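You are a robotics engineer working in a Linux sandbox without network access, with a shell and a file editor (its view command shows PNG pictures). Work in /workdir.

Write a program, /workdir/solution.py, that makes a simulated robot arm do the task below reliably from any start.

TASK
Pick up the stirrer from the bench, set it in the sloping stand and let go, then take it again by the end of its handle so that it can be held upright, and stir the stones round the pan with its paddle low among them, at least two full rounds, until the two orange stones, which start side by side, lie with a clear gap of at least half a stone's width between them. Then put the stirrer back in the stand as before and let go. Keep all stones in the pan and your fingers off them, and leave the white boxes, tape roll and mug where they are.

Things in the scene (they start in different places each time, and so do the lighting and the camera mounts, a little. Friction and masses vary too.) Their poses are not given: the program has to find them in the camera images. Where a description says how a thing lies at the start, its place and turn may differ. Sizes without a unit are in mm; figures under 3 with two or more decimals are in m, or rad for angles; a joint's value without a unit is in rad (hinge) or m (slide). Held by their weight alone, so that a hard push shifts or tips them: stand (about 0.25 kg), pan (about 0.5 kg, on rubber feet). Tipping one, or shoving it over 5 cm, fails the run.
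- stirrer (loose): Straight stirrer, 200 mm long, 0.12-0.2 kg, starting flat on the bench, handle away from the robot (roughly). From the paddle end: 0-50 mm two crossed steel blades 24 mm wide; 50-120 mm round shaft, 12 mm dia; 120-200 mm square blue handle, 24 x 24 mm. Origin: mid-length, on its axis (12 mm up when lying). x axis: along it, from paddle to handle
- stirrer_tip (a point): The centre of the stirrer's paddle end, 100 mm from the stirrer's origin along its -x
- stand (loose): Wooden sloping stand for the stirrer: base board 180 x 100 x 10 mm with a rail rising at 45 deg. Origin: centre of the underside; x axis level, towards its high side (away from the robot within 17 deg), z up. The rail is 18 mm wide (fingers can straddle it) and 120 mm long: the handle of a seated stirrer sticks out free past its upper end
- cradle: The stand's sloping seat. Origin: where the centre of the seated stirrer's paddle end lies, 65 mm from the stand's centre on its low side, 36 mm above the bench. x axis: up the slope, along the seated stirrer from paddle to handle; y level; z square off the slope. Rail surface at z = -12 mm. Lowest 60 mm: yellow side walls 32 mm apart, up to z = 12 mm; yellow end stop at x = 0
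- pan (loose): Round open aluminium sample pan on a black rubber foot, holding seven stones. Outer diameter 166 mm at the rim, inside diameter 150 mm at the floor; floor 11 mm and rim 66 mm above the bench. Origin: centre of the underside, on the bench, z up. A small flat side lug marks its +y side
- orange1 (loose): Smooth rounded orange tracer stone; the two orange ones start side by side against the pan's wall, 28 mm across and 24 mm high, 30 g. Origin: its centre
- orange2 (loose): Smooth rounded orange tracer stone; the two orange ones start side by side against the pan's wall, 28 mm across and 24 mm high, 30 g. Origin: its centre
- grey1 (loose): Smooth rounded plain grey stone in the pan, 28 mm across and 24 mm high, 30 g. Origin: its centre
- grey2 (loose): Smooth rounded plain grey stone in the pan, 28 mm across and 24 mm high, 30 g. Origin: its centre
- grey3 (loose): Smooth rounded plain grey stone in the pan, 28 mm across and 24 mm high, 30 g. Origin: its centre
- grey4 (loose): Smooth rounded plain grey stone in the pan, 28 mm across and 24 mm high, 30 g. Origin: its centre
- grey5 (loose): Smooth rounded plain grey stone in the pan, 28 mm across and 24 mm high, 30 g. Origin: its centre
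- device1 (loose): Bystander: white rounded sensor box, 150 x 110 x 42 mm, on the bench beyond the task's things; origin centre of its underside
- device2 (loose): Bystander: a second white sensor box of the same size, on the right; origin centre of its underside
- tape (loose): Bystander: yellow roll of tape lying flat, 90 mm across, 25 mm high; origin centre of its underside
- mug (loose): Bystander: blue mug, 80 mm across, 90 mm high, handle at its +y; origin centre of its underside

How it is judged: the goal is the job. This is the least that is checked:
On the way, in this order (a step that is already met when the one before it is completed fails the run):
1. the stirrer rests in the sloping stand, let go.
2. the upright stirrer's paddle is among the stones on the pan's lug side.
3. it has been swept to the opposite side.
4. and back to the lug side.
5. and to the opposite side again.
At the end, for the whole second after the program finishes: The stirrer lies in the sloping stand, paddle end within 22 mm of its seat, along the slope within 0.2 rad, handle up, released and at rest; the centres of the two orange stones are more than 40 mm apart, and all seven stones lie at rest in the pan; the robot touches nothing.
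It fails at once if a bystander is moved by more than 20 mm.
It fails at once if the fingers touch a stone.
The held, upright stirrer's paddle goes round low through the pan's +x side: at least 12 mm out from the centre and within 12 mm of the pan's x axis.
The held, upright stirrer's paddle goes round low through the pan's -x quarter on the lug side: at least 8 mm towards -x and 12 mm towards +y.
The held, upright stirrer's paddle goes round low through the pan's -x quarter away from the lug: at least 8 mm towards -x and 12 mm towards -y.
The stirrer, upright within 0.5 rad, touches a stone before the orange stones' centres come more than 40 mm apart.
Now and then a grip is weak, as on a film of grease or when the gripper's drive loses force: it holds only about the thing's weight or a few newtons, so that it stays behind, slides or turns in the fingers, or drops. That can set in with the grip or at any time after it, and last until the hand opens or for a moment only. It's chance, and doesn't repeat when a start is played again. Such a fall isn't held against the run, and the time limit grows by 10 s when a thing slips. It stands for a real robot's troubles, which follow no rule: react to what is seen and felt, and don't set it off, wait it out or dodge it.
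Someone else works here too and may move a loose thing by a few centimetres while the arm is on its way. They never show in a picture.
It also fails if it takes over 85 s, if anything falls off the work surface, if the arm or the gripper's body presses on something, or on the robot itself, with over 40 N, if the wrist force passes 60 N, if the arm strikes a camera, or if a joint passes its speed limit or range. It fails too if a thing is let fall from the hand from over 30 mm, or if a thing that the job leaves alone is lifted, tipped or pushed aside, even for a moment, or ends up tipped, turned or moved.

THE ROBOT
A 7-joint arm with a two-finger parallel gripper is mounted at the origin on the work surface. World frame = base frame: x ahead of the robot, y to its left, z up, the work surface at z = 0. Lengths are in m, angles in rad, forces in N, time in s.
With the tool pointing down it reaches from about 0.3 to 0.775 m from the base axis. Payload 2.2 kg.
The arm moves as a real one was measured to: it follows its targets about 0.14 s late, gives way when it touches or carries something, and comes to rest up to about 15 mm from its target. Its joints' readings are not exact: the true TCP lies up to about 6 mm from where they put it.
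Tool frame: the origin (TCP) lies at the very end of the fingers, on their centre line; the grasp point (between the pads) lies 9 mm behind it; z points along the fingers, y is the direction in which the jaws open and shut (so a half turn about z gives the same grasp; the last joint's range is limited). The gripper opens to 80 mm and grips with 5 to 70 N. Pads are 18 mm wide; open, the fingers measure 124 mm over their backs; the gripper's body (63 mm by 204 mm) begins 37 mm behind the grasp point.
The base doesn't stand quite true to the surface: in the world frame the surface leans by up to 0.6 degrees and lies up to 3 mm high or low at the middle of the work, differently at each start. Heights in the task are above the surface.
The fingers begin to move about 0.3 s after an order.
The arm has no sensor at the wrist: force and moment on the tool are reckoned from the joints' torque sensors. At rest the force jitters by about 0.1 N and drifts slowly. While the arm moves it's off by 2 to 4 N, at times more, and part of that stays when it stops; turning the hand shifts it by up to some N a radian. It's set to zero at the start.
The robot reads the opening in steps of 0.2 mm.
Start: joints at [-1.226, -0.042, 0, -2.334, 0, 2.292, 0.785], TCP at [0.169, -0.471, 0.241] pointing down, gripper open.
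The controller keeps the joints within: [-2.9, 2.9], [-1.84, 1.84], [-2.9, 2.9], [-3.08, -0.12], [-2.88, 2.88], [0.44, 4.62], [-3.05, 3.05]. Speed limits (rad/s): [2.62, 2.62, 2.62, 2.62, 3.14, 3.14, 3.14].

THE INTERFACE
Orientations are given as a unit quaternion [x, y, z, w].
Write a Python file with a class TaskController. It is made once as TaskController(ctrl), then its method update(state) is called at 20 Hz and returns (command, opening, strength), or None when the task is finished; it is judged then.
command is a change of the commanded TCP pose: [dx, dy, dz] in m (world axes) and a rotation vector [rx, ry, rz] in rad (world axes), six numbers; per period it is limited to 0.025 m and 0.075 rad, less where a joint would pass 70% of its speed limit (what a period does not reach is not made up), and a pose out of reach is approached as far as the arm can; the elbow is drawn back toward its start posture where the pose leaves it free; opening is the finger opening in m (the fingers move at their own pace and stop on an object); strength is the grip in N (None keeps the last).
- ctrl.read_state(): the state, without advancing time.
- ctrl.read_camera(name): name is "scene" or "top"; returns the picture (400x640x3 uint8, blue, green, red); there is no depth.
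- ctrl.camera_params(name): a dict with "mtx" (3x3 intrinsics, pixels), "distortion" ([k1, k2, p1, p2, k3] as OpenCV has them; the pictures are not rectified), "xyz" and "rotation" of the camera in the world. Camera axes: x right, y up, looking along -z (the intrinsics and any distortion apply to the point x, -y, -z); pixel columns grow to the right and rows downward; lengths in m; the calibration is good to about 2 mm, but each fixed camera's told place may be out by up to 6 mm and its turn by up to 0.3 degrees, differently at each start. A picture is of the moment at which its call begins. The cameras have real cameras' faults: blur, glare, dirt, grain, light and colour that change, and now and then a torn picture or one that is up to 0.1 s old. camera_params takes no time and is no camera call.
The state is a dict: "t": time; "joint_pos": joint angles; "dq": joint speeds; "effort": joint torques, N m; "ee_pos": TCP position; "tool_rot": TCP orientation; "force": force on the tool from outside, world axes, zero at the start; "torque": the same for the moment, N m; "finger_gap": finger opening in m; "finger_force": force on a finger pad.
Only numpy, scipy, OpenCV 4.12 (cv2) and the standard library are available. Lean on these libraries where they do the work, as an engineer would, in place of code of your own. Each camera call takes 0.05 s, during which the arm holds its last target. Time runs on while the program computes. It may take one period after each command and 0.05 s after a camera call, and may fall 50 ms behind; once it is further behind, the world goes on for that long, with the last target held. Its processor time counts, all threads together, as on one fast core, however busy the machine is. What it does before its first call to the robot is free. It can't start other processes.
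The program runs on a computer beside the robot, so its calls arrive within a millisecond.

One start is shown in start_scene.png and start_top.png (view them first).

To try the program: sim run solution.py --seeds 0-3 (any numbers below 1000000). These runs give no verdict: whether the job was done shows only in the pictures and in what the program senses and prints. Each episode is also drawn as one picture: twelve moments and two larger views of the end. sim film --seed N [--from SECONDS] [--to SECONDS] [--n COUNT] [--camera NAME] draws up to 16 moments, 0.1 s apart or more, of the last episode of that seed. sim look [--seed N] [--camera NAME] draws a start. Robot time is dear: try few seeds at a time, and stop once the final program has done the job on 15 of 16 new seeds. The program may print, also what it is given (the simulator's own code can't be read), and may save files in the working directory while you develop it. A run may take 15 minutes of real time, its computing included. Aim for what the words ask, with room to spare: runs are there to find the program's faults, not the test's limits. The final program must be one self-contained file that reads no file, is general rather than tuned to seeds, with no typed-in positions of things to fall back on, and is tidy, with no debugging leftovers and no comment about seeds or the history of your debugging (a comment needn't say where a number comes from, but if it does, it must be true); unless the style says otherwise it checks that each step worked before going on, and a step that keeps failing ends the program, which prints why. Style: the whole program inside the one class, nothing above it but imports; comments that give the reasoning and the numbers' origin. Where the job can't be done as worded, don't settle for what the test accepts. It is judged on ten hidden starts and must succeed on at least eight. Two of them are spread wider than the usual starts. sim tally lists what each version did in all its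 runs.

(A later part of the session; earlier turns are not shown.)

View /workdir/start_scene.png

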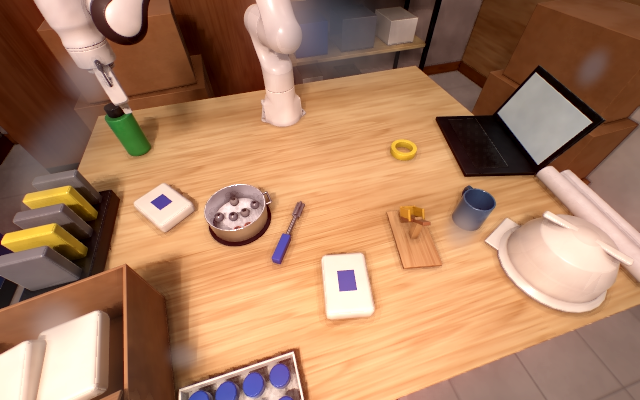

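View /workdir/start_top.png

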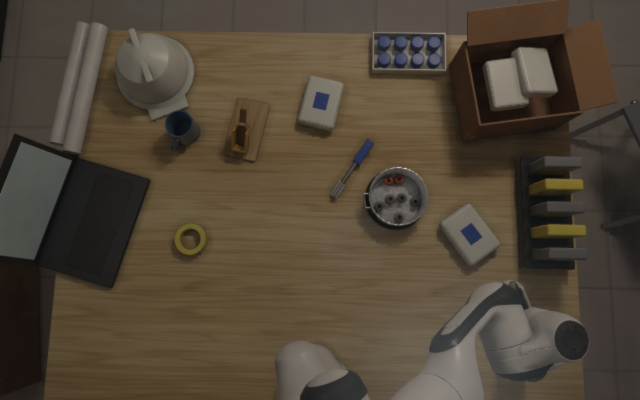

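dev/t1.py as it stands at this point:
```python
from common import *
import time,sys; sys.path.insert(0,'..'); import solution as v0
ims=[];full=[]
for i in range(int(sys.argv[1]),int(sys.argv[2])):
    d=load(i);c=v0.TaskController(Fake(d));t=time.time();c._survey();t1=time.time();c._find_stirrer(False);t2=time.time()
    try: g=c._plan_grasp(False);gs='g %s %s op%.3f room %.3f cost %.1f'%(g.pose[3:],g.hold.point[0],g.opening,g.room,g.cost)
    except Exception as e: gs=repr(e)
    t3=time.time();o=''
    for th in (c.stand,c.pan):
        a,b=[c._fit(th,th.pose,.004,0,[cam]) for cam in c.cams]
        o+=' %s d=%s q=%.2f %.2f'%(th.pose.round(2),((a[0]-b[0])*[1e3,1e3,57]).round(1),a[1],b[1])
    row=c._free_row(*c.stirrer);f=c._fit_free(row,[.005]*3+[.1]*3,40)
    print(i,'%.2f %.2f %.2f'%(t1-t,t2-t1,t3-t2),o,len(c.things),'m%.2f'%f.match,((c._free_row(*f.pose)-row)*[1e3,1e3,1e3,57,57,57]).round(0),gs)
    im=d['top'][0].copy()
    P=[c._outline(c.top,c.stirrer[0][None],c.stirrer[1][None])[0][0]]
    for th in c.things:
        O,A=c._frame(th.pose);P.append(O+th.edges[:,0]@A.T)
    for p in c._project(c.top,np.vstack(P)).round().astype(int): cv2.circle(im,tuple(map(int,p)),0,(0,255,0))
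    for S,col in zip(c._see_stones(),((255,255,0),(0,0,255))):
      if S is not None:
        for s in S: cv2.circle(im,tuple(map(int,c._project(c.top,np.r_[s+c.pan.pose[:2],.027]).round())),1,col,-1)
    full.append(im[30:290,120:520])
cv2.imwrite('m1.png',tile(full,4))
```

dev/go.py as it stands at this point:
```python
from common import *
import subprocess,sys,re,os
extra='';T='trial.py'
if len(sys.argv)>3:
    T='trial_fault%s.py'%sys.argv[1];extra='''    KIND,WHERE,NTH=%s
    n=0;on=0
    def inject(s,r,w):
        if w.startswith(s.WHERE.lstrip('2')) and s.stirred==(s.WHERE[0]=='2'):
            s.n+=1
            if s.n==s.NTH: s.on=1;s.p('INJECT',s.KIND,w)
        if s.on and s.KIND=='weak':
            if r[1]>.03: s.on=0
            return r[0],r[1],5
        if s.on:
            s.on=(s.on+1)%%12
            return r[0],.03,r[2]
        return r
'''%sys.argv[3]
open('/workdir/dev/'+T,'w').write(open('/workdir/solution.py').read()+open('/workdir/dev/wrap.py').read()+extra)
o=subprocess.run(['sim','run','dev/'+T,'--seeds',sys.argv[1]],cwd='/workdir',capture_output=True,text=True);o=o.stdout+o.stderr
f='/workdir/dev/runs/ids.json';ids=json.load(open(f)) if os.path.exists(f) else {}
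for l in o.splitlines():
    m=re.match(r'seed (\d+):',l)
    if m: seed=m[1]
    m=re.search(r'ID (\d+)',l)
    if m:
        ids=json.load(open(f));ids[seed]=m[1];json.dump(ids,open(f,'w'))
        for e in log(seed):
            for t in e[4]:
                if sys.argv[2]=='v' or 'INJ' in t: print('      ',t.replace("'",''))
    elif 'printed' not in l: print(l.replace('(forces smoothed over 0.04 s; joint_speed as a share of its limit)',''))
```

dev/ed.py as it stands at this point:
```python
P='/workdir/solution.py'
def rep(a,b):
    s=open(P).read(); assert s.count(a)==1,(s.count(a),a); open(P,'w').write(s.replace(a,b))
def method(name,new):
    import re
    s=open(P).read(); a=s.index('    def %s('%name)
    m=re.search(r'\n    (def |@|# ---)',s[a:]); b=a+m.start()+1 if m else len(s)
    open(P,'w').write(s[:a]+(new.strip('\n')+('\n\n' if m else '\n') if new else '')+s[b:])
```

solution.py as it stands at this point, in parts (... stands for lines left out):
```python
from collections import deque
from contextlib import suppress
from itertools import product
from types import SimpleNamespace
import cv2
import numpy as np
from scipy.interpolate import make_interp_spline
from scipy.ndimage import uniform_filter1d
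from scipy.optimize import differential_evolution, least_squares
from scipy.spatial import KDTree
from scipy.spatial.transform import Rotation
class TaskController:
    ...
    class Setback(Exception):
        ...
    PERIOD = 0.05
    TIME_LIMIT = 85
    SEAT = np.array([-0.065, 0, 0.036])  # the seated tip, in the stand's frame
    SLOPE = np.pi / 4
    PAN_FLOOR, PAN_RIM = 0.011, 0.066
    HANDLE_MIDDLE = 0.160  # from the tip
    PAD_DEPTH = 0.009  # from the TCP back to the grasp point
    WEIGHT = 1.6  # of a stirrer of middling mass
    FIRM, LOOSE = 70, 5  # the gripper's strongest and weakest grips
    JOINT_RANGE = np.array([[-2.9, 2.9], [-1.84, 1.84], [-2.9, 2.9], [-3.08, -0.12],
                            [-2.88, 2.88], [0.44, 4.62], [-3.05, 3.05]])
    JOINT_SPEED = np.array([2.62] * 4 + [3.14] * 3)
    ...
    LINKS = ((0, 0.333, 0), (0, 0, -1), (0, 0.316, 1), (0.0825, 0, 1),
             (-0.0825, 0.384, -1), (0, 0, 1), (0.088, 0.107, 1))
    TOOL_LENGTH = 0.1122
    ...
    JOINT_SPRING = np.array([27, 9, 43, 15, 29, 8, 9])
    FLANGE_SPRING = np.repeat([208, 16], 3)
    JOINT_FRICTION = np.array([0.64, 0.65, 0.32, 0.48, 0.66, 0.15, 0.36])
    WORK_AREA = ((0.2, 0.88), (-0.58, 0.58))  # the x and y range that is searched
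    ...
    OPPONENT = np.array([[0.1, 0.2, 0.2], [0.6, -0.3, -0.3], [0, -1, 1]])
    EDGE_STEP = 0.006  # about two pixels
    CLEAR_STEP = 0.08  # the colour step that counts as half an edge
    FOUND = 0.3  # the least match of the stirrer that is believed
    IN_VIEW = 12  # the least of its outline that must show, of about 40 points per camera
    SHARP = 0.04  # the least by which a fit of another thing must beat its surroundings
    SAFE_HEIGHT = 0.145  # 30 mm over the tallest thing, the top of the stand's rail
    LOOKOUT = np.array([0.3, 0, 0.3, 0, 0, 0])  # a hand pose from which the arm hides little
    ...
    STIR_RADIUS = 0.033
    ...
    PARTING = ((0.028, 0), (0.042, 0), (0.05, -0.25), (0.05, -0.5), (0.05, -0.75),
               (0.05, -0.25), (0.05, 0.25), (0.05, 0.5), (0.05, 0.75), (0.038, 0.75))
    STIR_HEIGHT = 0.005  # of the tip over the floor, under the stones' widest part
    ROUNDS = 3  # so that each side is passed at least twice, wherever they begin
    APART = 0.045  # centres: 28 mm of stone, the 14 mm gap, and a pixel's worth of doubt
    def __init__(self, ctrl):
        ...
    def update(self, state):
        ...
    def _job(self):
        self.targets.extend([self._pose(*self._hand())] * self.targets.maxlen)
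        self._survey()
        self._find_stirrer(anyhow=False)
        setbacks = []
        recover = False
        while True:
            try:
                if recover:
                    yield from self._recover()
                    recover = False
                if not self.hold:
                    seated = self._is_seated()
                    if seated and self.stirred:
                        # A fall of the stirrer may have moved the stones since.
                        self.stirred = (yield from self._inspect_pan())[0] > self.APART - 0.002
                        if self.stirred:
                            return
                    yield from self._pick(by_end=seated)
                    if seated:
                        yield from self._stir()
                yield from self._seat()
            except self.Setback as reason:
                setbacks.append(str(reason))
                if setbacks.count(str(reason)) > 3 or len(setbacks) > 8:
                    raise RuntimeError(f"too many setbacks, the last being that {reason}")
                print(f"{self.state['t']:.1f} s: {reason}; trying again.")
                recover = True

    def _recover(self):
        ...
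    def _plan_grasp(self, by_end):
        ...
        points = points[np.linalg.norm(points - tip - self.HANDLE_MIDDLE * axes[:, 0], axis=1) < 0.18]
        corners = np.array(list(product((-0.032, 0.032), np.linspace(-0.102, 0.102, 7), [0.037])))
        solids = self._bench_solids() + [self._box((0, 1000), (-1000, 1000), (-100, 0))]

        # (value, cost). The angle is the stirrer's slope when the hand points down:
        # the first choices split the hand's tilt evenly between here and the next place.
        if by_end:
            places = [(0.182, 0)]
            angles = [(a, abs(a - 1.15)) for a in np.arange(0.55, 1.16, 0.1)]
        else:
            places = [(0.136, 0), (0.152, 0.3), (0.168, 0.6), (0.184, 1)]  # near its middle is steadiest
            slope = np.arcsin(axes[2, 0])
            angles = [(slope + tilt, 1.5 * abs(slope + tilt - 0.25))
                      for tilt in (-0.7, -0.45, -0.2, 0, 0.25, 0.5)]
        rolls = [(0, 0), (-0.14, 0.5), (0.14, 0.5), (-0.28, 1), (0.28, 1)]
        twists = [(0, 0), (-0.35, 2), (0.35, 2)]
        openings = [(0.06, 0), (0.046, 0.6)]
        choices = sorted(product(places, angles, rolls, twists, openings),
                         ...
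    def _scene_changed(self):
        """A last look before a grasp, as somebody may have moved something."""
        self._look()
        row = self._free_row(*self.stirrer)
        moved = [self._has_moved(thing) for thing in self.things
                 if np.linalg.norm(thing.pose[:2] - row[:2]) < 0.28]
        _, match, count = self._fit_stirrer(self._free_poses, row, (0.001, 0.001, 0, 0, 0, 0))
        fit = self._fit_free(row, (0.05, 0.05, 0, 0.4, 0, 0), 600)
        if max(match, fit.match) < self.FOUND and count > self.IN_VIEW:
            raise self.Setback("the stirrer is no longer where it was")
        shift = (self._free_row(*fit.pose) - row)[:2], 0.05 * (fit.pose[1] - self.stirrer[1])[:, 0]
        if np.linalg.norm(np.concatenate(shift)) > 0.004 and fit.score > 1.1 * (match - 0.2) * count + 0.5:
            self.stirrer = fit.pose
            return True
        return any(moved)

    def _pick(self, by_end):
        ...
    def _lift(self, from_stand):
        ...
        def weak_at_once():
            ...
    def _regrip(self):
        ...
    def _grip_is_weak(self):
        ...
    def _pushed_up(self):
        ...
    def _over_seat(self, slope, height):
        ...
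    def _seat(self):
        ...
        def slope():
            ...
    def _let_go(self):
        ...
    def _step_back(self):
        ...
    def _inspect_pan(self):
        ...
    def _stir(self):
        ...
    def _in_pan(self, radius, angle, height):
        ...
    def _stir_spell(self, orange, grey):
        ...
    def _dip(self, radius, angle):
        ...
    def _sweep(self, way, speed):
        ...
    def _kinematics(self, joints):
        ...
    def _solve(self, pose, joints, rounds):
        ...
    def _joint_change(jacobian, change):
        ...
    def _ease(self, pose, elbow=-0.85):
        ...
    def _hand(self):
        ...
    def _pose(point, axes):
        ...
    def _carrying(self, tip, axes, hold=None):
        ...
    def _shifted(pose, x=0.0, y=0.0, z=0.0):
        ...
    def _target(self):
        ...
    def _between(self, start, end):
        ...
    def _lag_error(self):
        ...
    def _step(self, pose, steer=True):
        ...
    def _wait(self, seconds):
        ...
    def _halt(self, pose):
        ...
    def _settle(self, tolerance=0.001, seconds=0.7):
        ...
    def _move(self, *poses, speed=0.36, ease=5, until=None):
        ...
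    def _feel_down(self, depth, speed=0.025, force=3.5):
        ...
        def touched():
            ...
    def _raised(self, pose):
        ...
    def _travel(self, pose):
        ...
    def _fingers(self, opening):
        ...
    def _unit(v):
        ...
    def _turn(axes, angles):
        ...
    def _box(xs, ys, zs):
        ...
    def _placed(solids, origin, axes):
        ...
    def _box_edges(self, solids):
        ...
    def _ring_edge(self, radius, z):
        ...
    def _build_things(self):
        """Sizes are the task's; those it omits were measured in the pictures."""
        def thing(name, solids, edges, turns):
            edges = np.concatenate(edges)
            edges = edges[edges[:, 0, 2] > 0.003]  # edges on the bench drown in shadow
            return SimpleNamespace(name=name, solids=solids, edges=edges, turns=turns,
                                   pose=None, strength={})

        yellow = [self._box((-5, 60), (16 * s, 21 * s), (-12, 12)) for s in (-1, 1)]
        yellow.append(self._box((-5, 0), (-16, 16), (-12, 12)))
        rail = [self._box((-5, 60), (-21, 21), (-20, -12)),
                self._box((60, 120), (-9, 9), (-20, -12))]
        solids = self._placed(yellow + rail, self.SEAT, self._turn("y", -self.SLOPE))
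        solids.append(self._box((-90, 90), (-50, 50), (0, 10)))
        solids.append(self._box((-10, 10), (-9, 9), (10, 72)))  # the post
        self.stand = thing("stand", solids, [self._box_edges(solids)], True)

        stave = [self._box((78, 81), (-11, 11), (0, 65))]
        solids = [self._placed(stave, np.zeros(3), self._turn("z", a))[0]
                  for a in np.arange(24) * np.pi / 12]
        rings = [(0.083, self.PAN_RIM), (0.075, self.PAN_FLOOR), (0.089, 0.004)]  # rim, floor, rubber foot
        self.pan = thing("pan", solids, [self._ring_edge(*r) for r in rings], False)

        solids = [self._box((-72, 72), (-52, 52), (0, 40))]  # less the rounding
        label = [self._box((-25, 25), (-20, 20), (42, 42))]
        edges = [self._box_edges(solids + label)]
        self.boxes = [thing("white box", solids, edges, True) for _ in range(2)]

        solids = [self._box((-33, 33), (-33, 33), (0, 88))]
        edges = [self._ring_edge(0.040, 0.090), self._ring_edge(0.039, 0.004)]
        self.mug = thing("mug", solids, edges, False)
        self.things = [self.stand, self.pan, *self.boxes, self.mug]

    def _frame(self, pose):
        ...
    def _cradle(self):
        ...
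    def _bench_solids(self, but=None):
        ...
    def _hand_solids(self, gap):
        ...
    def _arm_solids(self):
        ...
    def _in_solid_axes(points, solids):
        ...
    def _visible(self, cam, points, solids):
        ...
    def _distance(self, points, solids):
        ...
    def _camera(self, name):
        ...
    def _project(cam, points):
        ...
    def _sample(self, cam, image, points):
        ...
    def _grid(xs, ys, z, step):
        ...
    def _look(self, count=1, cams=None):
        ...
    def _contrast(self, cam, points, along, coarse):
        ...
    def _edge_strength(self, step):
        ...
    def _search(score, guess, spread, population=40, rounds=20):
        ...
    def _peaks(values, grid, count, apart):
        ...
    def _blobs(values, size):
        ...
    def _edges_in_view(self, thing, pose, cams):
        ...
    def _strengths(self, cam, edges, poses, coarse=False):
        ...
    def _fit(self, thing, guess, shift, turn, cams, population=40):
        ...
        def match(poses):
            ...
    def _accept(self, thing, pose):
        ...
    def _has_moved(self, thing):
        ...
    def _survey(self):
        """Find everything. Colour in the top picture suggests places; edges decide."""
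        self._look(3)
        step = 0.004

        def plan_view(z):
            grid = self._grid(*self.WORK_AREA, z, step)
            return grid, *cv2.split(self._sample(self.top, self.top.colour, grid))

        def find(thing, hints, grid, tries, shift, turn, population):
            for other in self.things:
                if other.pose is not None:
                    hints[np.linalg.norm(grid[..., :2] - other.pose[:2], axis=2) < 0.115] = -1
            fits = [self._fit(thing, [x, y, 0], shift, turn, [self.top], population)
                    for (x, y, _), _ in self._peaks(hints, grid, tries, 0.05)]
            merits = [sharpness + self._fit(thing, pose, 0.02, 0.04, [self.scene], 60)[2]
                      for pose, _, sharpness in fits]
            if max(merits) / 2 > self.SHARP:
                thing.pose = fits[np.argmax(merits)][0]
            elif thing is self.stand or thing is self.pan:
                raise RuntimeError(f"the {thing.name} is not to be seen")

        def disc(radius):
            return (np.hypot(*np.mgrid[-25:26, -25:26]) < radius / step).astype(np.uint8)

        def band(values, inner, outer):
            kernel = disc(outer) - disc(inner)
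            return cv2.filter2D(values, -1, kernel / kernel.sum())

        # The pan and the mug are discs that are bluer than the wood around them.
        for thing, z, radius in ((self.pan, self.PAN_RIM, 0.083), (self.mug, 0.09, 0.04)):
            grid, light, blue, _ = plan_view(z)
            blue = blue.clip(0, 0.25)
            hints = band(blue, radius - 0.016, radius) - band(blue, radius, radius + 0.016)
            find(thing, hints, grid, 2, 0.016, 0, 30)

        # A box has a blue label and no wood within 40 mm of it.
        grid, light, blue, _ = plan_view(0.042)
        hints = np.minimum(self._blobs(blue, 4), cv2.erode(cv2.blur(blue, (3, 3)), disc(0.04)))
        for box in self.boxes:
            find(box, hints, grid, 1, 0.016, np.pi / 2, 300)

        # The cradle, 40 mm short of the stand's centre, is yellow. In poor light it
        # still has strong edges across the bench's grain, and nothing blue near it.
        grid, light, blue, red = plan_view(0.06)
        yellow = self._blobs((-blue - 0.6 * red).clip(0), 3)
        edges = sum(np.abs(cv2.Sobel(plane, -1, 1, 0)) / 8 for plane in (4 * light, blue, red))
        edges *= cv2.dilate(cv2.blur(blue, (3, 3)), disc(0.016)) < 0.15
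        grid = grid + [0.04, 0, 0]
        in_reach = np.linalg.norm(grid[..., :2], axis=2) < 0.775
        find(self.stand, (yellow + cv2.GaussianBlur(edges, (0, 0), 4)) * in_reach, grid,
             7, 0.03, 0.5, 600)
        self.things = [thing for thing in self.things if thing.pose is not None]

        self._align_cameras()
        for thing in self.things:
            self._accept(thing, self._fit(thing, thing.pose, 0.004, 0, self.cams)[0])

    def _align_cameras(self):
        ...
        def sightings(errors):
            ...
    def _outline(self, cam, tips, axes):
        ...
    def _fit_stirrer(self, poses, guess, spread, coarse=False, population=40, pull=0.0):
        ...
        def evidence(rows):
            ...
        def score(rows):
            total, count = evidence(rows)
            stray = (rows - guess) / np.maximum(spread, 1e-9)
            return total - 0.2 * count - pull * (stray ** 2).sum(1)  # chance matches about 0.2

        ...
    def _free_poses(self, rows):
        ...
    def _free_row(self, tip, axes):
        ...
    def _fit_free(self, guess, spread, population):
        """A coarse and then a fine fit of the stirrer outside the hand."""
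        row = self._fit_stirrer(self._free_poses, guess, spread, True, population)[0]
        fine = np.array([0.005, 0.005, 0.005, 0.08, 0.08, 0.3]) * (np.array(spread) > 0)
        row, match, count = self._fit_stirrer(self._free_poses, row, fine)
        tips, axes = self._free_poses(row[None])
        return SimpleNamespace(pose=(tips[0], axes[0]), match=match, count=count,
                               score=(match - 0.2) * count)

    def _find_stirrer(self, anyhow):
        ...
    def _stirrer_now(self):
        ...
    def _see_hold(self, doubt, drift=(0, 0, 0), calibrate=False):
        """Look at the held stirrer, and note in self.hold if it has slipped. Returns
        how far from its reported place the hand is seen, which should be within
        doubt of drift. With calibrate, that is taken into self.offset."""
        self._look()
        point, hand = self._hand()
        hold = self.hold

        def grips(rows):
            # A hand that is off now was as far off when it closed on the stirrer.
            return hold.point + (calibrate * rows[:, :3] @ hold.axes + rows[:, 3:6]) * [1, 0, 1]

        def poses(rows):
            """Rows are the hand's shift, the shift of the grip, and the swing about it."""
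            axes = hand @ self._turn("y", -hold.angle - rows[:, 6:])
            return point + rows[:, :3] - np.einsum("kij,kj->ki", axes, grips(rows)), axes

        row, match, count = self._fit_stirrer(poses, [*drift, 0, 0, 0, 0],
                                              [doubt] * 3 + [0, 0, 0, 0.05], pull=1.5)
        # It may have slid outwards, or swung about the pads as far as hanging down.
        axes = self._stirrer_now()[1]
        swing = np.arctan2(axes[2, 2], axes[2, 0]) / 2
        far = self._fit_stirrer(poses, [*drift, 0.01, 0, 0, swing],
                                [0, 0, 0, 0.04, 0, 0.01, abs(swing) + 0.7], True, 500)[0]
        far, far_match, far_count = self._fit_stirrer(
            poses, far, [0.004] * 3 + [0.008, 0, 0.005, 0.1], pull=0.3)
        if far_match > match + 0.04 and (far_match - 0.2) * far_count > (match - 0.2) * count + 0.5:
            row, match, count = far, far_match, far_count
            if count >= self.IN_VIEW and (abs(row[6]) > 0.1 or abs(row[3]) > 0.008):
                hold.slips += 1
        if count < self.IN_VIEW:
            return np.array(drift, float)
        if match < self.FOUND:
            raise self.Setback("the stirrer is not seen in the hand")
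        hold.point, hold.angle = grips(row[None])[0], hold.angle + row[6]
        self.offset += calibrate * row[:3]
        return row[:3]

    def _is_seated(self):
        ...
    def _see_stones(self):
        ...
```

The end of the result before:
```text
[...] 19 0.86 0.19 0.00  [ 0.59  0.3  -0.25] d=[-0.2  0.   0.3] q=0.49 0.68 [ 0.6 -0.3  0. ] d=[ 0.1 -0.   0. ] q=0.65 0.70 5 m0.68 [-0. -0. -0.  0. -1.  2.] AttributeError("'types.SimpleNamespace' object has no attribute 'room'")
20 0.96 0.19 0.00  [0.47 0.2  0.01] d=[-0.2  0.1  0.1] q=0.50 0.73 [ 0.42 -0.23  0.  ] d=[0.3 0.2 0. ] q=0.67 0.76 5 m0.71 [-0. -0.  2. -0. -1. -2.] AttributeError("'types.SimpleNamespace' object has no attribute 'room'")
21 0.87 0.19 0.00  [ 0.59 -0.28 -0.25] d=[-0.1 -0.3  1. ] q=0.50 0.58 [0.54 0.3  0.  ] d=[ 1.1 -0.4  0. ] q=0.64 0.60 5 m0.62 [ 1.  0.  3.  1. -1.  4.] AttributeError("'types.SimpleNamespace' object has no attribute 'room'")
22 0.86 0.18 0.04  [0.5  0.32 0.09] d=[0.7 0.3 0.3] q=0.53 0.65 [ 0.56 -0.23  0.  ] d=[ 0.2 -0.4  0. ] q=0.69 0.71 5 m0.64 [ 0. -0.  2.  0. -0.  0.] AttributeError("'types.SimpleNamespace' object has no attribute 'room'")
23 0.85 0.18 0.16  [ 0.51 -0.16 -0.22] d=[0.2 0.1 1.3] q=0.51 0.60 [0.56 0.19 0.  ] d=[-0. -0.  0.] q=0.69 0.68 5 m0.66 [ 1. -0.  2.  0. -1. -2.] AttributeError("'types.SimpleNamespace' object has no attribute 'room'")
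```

```bash
cd /workdir/dev && export OMP_NUM_THREADS=1 && sed -i 's/g\.room/0/' t1.py && python3 t1.py 0 24 | cut -c1-3,125- ; python3 go.py 11 v "'drop','stir/stir_spell/move',1" | cut -c1-190 | tail -32
```

```text
0 0 [ 0. -0.  1. -0. -0. -6.] g [-0.346 -0.28   0.25 ] 0.184 op0.046 room 0.000 cost 5.7
1 00. -0.  4.  0. -1.  7.] g [0.316 0.    0.25 ] 0.136 op0.060 room 0.000 cost 0.0
2 0 [0. 0. 0. 0. 0. 0.] g [0.067 0.    0.25 ] 0.136 op0.060 room 0.000 cost 0.0
3 0 [ 0. -0. -1. -0. -1. -2.] g [-0.385 -0.28   0.25 ] 0.168 op0.060 room 0.000 cost 1.7
4 0 [ 0. -0.  2.  0. -1.  4.] g [-0.049  0.28   0.25 ] 0.136 op0.060 room 0.000 cost 1.0
5 0 [ 1. -0.  1.  0. -1.  2.] g [-0.172  0.     0.25 ] 0.136 op0.060 room 0.000 cost 0.0
6 01. -0.  0. -0. -2. -3.] g [-0.334  0.28   0.25 ] 0.136 op0.060 room 0.000 cost 1.0
7 0.67 [ 0. -0.  1.  0. -1. -1.] g [-0.318  0.     0.25 ] 0.136 op0.060 room 0.000 cost 0.0
8 0 [ 1. -0.  1. -0. -1. -3.] g [-0.356  0.     0.25 ] 0.136 op0.060 room 0.000 cost 0.0
9 01. -0.  1. -0. -1. -8.] g [-0.433  0.     0.25 ] 0.136 op0.060 room 0.000 cost 0.0
10 1 [ 2.  0.  6.  0. -1.  1.] g [ 0.031 -0.     0.25 ] 0.136 op0.060 room 0.000 cost 0.0
11 0.61 [ 1. -0.  1.  0. -1. -3.] g [-0.28  0.    0.25] 0.136 op0.060 room 0.000 cost 0.0
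12 8 [ 0. -0.  2.  0. -1. -3.] g [0.079 0.    0.25 ] 0.136 op0.060 room 0.000 cost 0.0
13 0.65 [ 0.  0.  2.  0. -1. -4.] g [-0.429 -0.28   0.25 ] 0.136 op0.060 room 0.000 cost 1.0
14  0. -0.  3.  0. -0.  3.] g [0.099 0.    0.25 ] 0.136 op0.060 room 0.000 cost 0.0
15 8 [ 1. -0.  2.  0. -1. -2.] g [0.061 0.    0.25 ] 0.152 op0.060 room 0.000 cost 0.3
16 3 [ 0.  0.  2. -0. -2. -5.] g [-0.294  0.14   0.25 ] 0.136 op0.060 room 0.000 cost 0.6
17 2 [ 0. -0.  0.  0. -1.  1.] g [-0.229  0.     0.25 ] 0.136 op0.060 room 0.000 cost 0.5
18 2 [ 1. -0.  2.  0. -1. -1.] g [ 0.127 -0.     0.25 ] 0.136 op0.060 room 0.000 cost 0.0
19 8 [-0. -0. -0.  0. -1.  2.] g [0.51 0.   0.25] 0.136 op0.060 room 0.000 cost 0.0
20 -0. -0.  2. -0. -1. -2.] g [0.02 0.   0.25] 0.136 op0.060 room 0.000 cost 0.0
21 2 [ 1.  0.  3.  1. -1.  4.] g [0.142 0.    0.25 ] 0.136 op0.060 room 0.000 cost 0.0
22  0. -0.  2.  0. -0.  0.] g [-0.091 -0.28   0.25 ] 0.136 op0.060 room 0.000 cost 2.5
23  -0.  2.  0. -1. -2.] g [-0.246  0.28   0.25 ] 0.184 op0.046 room 0.000 cost 5.4
       15.5 felt 0.1213 [ 0.39  -0.318  0.034]
       15.6 MOVED stand [ 3.9 -2.4 -0. ]
       17.2 seated True [-0.6  1.5  1.2] [-0.115  0.032  0.015] [0.62/41]
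       17.2 seated True [-0.6  1.5  1.2] [-0.115  0.032  0.015] [0.62/41]
       17.2 grasp [ 0.519 -0.351  0.161 -0.262  0.     0.398] 0.182 ang 1.15 0.06 cost 0.0 [0.62/41]
       22.8 hold drift [-0.8  0.2  1.3] slips 0 pt [182.1   0.   -0.8] ang 1.142 fits [0.66/29, 0.37/68, 0.66/28] off [-6.1 -1.2 -7. ]
       22.8 orange ([[-26.0, -46.0], [-44.0, -28.0]], 25)
       25.4 hold drift [ 0.1 -4.3 -2.2] slips 0 pt [182.1   0.   -0.8] ang 1.157 fits [0.66/36, 0.52/66, 0.56/50] off [-6.1 -1.2 -7. ]
       27.9 felt 0.1851 [0.444 0.142 0.003]
       31.1 hold drift [ 9.4 -9.4  8.1] slips 0 pt [182.1   0.   -0.8] ang 1.159 fits [0.64/43, 0.57/64, 0.55/51] off [-6.1 -1.2 -7. ]
       33.3 hold drift [ 8.7 -8.9  8.2] slips 0 pt [182.1   0.   -0.8] ang 1.157 fits [0.57/47, 0.56/63, 0.58/49] off [-6.1 -1.2 -7. ]
       35.5 hold drift [  9.5 -10.3   7.5] slips 0 pt [182.1   0.   -0.8] ang 1.155 fits [0.57/48, 0.55/64, 0.54/54] off [-6.1 -1.2 -7. ]
       37.6 hold drift [10.  -9.5  8.1] slips 0 pt [182.1   0.   -0.8] ang 1.149 fits [0.58/44, 0.53/64, 0.50/50] off [-6.1 -1.2 -7. ]
       39.8 hold drift [  9.2 -10.1   7.9] slips 0 pt [182.1   0.   -0.8] ang 1.147 fits [0.64/44, 0.58/64, 0.56/51] off [-6.1 -1.2 -7. ]
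       39.8 INJECT drop stir/stir_spell/move
       43.8 seated False [-60.1 449.3  25.3] [-0.354 -0.755 -0.151] [0.21/87, 0.12/68, 0.20/82, 0.15/82, 0.32/80, 0.24/71, 0.33/81, 0.26/65, 0.53/63, 0.50/63, 0.54/64, 0.48/60, 0.53/63, 0.50
       43.8 grasp [ 0.46   0.128  0.193  0.916  0.021 -0.421] 0.182 ang 1.15 0.06 cost 0.0 [0.21/87, 0.12/68, 0.20/82, 0.15/82, 0.32/80, 0.24/71, 0.33/81, 0.26/65, 0.53/63, 0.50/63, 0.54/64,
       50.7 hold drift [ 1.7 -2.1 -1. ] slips 0 pt [182.2   0.    1.3] ang 1.153 fits [0.63/30, 0.39/64, 0.63/31] off [-6.1 -1.2 -7. ]
       50.7 orange None
       52.5 orange ([[24.0, -54.0], [-34.0, -50.0]], 58)
       54.5 hold drift [-1.2  3.9 -1.8] slips 0 pt [182.2   0.    1.3] ang 1.152 fits [0.68/31, 0.38/71, 0.68/33] off [-6.1 -1.2 -7. ]
       55.6 hold drift [-2.7  3.8 -0.6] slips 0 pt [182.2   0.    1.3] ang 1.154 fits [0.66/29, 0.37/70, 0.67/30] off [-8.8  2.6 -7.6]
       58.4 felt 0.2147 [ 0.4   -0.321  0.039]
       62.3 seated True [-0.4 -1.8  2.1] [-0.011  0.059 -0.009] [0.61/42]
       62.3 seated True [-0.4 -1.8  2.1] [-0.011  0.059 -0.009] [0.61/42]
       62.3 orange ([[24.0, -54.0], [-36.0, -50.0]], 60)
       62.3 END
       62.5 orange ([[24.0, -54.0], [-34.0, -50.0]], 58)
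    41.1 s: the stirrer slipped out of the fingers; trying again.
    END 62.5 orange ([[24.0, -54.0], [-34.0, -50.0]], 58) | moved [5, 0, 0, 0, 0] | 62.3 seated True [-0.4 -1.8  2.1] [-0.011  0.059 -0.009] ['0.61/42']
seed 11 drawn, picture: /workdir/pics/film_44_11.png
1 run
```

```bash
cd /workdir/dev && export OMP_NUM_THREADS=1 && python3 - <<'E'
from ed import *
rep("            grid, light, blue, _ = plan_view(z)","            grid, _, blue, _ = plan_view(z)")
rep("        grid, light, blue, _ = plan_view(0.042)","        grid, _, blue, _ = plan_view(0.042)")
rep("    FOUND = 0.38  # the least match of the stirrer that is believed","    FOUND = 0.38  # the least match believed: the stirrer gives 0.5 to 0.7, bare bench about 0.2")
rep('''            if self._distance((spine - [place, 0, 0]) @ self._turn("y", angle), hands[0.06]).min() < 0.005:
                continue
''','''            in_hand = (spine - [place, 0, 0]) @ self._turn("y", angle)
            if self._distance(in_hand, hands[opening]).min() < 0.005:
                continue
''')
rep('''        axes = max((axes @ self._turn("x", n * np.pi / 2) for n in range(4)), key=lambda a: up @ a[:, 2])
''','''        quarters = [axes @ self._turn("x", n * np.pi / 2) for n in range(4)]
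        axes = max(quarters, key=lambda a: up @ a[:, 2])
''')
rep('''        if np.linalg.norm(np.concatenate(shift)) > 0.004 and fit.score > 1.1 * (match - 0.2) * count + 0.5:
''','''        clearly_better = fit.score > 1.1 * (match - self.CHANCE) * count + 0.5
        if clearly_better and np.linalg.norm(np.concatenate(shift)) > 0.004:
''')
rep("    FOUND = 0.38  # the least match believed: the stirrer gives 0.5 to 0.7, bare bench about 0.2",
"""    CHANCE = 0.2  # about how well an outline matches where there is nothing
    FOUND = 0.38  # the least match that is believed; the stirrer itself gives 0.5 to 0.7""")
rep("total - 0.2 * count - pull * (stray ** 2).sum(1)  # chance matches about 0.2","total - self.CHANCE * count - pull * (stray ** 2).sum(1)")
rep("score=(match - 0.2) * count)","score=(match - self.CHANCE) * count)")
rep('''        if far_match > match + 0.04 and (far_match - 0.2) * far_count > (match - 0.2) * count + 0.5:
''','''        gain = (far_match - self.CHANCE) * far_count - (match - self.CHANCE) * count
        if far_match > match + 0.04 and gain > 0.5:
''')
rep('''            places = [(0.136, 0), (0.152, 0.3), (0.168, 0.6), (0.184, 1)]  # near its middle is steadiest
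''','''            # The nearer to the stirrer's middle, the less its weight turns it.
            places = [(0.136, 0), (0.152, 0.3), (0.168, 0.6), (0.184, 1)]
''')
rep('''            places = [(0.182, 0)]
''','''            places = [(0.182, 0)]  # the 18 mm pads end 9 mm short of the handle's end
''')
E
cd ..; awk 'length>104{print FILENAME": "FNR": "length}' solution.py; python3 -m pyflakes solution.py 2>&1|head; grep -n -i -E "seed|debug|TODO" solution.py; md5sum solution.py; sim tally | tail -8; sim run --help | head -30
```

```text
solution.py: 816: 107
ee9e185fc493e9fe64a26361347dc594  solution.py
version 10, dev/trial_fault10.py: 1 runs, on seeds 10; peak wrist force 17 N, highest fall 2 mm, largest shift of a thing to be left alone 0 mm
version 11, dev/trial_fault8.py: 1 runs, on seeds 8; peak wrist force 8 N, highest fall 86 mm, largest shift of a thing to be left alone 0 mm
version 12, dev/trial_fault13.py: 1 runs, on seeds 13; peak wrist force 6 N, highest fall 61 mm, largest shift of a thing to be left alone 0 mm
version 13, dev/trial_fault11.py: 1 runs, on seeds 11; peak wrist force 14 N, highest fall 2 mm, largest shift of a thing to be left alone 0 mm
version 14, dev/trial_fault14.py: 1 runs, on seeds 14; peak wrist force 6 N, highest fall 101 mm, largest shift of a thing to be left alone 0 mm
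version 15, dev/trial_fault12.py: 1 runs, on seeds 12; peak wrist force 8 N, highest fall 108 mm, largest shift of a thing to be left alone 0 mm
version 16, dev/trial_fault11.py: 1 runs, on seeds 11; peak wrist force 6 N, highest fall 3 mm, largest shift of a thing to be left alone 0 mm
The program as it stands hasn't run.
usage: sim run [-h] [--seeds SEEDS] [--film] program

positional arguments:
  program

options:
  -h, --help     show this help message and exit
  --seeds SEEDS
  --film
```

```bash
cd /workdir/dev && python3 - <<'E'
from ed import *
rep('''                        self.stirred = (yield from self._inspect_pan())[0] > self.APART - 0.002
                        if self.stirred:
                            return
''','''                        distance = (yield from self._inspect_pan())[0]
                        self.stirred = distance > self.APART - 0.002
                        if self.stirred:
                            print(f"Done: the orange stones' centres are {1000 * distance:.0f} mm apart.")
                            return
''')
rep('''        rings = [(0.083, self.PAN_RIM), (0.075, self.PAN_FLOOR), (0.089, 0.004)]  # rim, floor, rubber foot
''','''        rings = [(0.083, self.PAN_RIM), (0.075, self.PAN_FLOOR), (0.089, 0.004)]  # the last is its foot
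''')
E
cd ..; sim run solution.py --seeds 100-103
```

```text
seed 100: ran (52.93 s, 3.77 s of it while the program computed)
  peaks (forces smoothed over 0.04 s; joint_speed as a share of its limit): {'wrist_N': 5.98, 'joint_speed': 0.63}
  printed:
    Done: the orange stones' centres are 65 mm apart.
seed 101: ran (54.83 s, 4.18 s of it while the program computed)
  peaks (forces smoothed over 0.04 s; joint_speed as a share of its limit): {'wrist_N': 5.02, 'joint_speed': 0.52}
  printed:
    44.9 s: the paddle did not come down in the cradle; trying again.
    Done: the orange stones' centres are 78 mm apart.
seed 102: ran (54.9 s, 3.9 s of it while the program computed)
  peaks (forces smoothed over 0.04 s; joint_speed as a share of its limit): {'wrist_N': 6.32, 'joint_speed': 0.52}; upsets: ['stirrer was moved 26 mm at 3.0 s']
  printed:
    Done: the orange stones' centres are 74 mm apart.
seed 103: ran (51.23 s, 3.67 s of it while the program computed)
  peaks (forces smoothed over 0.04 s; joint_speed as a share of its limit): {'wrist_N': 5.74, 'joint_speed': 0.51}; upsets: ['stirrer was moved 18 mm at 2.6 s']
  printed:
    Done: the orange stones' centres are 79 mm apart.
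seed 100 drawn, picture: /workdir/pics/film_48_100.png
seed 101 drawn, picture: /workdir/pics/film_48_101.png
seed 102 drawn, picture: /workdir/pics/film_48_102.png
seed 103 drawn, picture: /workdir/pics/film_48_103.png
4 run
```

View /workdir/pics/film_48_100.png

View /workdir/pics/film_48_101.png

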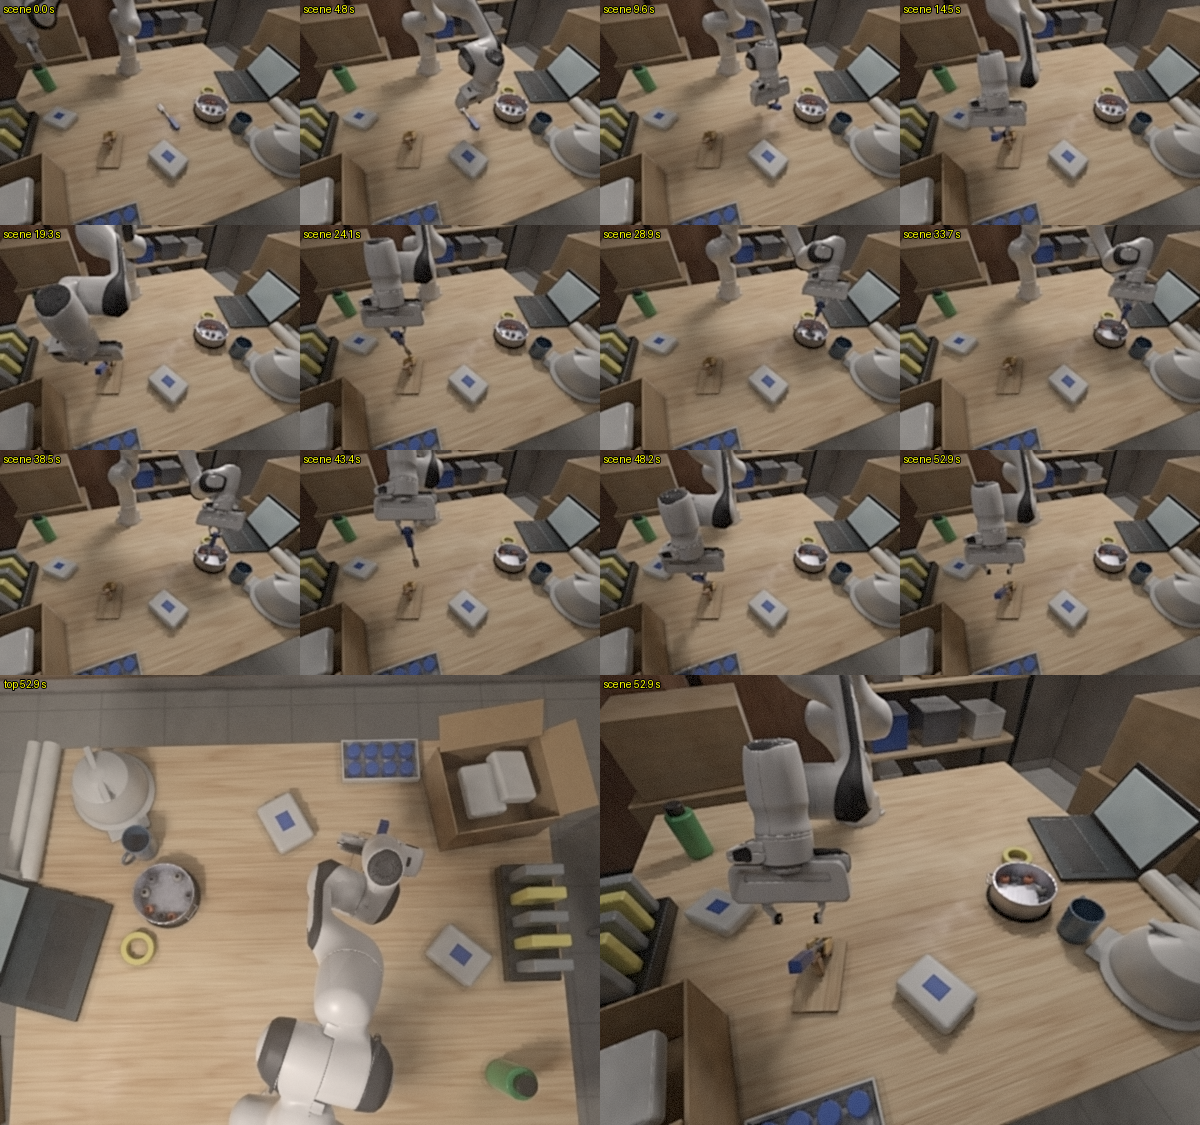

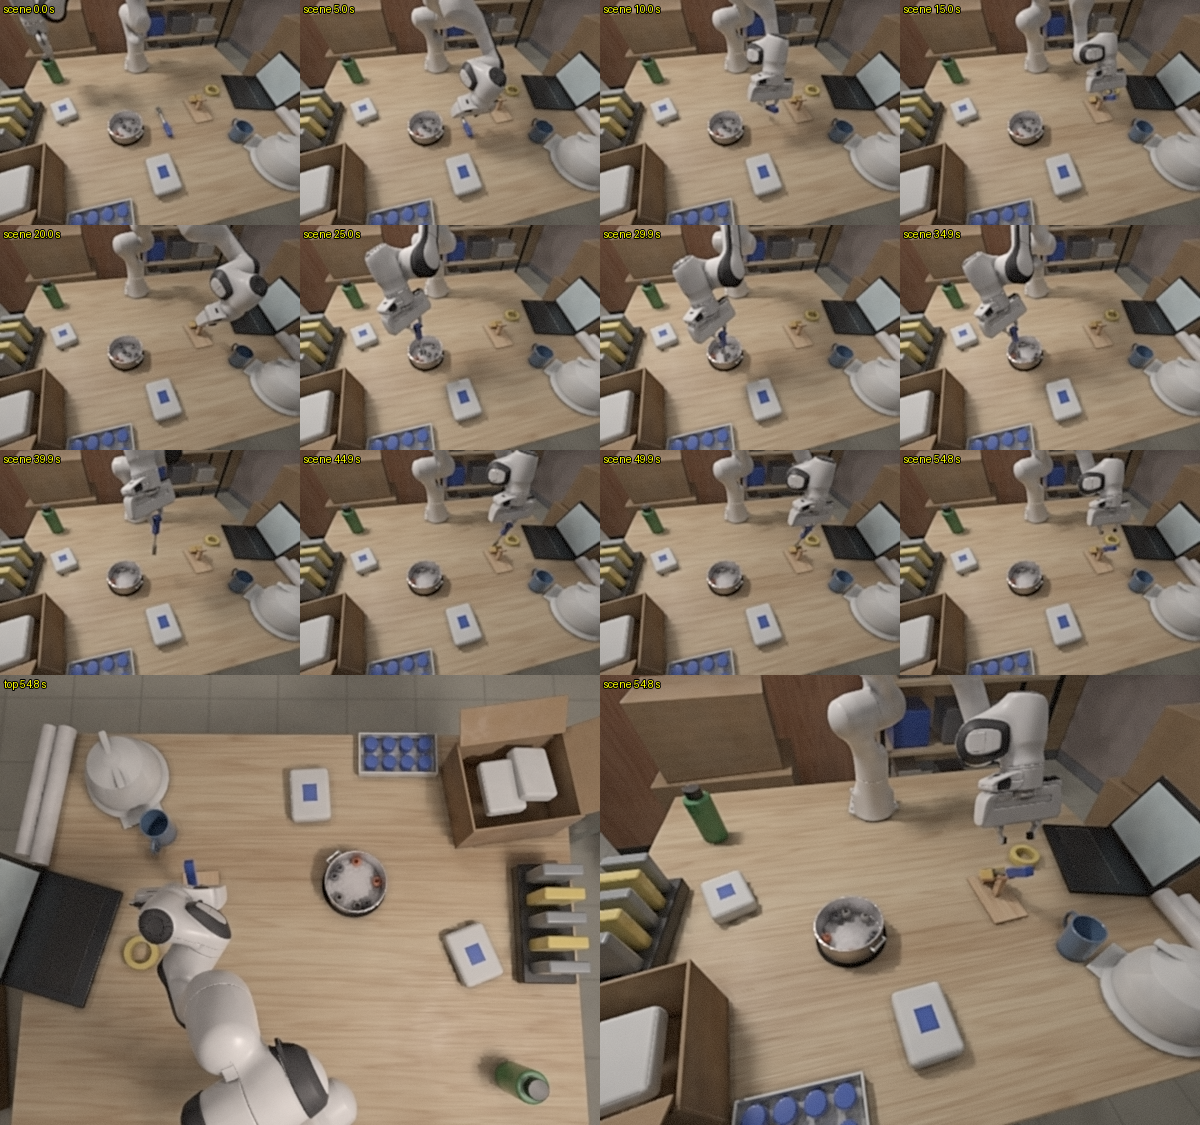

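```bash
cd /workdir; sim run solution.py --seeds 104-107 | sed 's/(forces smoothed[^)]*)//'
```

```text
seed 104: ran (58.33 s, 5.03 s of it while the program computed)
  peaks : {'wrist_N': 6.11, 'joint_speed': 0.55}
  printed:
    44.2 s: the paddle did not come down in the cradle; trying again.
    48.9 s: the paddle did not come down in the cradle; trying again.
    53.0 s: the paddle did not come down in the cradle; trying again.
    Stopped: too many setbacks, the last being that the paddle did not come down in the cradle.
seed 105: ran (58.6 s, 4.6 s of it while the program computed)
  peaks : {'wrist_N': 7.26, 'joint_speed': 0.59}; upsets: ['stirrer was moved 29 mm at 2.9 s']
  printed:
    45.5 s: the paddle did not come down in the cradle; trying again.
    49.1 s: the paddle did not come down in the cradle; trying again.
    Done: the orange stones' centres are 102 mm apart.
seed 106: ran (51.67 s, 3.82 s of it while the program computed)
  peaks : {'wrist_N': 5.27, 'joint_speed': 0.59}
  printed:
    Done: the orange stones' centres are 76 mm apart.
seed 107: ran (55.96 s, 4.21 s of it while the program computed)
  peaks : {'wrist_N': 5.72, 'joint_speed': 0.57}
  printed:
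    15.3 s: the paddle did not come down in the cradle; trying again.
    Done: the orange stones' centres are 67 mm apart.
seed 104 drawn, picture: /workdir/pics/film_52_104.png
seed 105 drawn, picture: /workdir/pics/film_52_105.png
seed 106 drawn, picture: /workdir/pics/film_52_106.png
seed 107 drawn, picture: /workdir/pics/film_52_107.png
4 run
```

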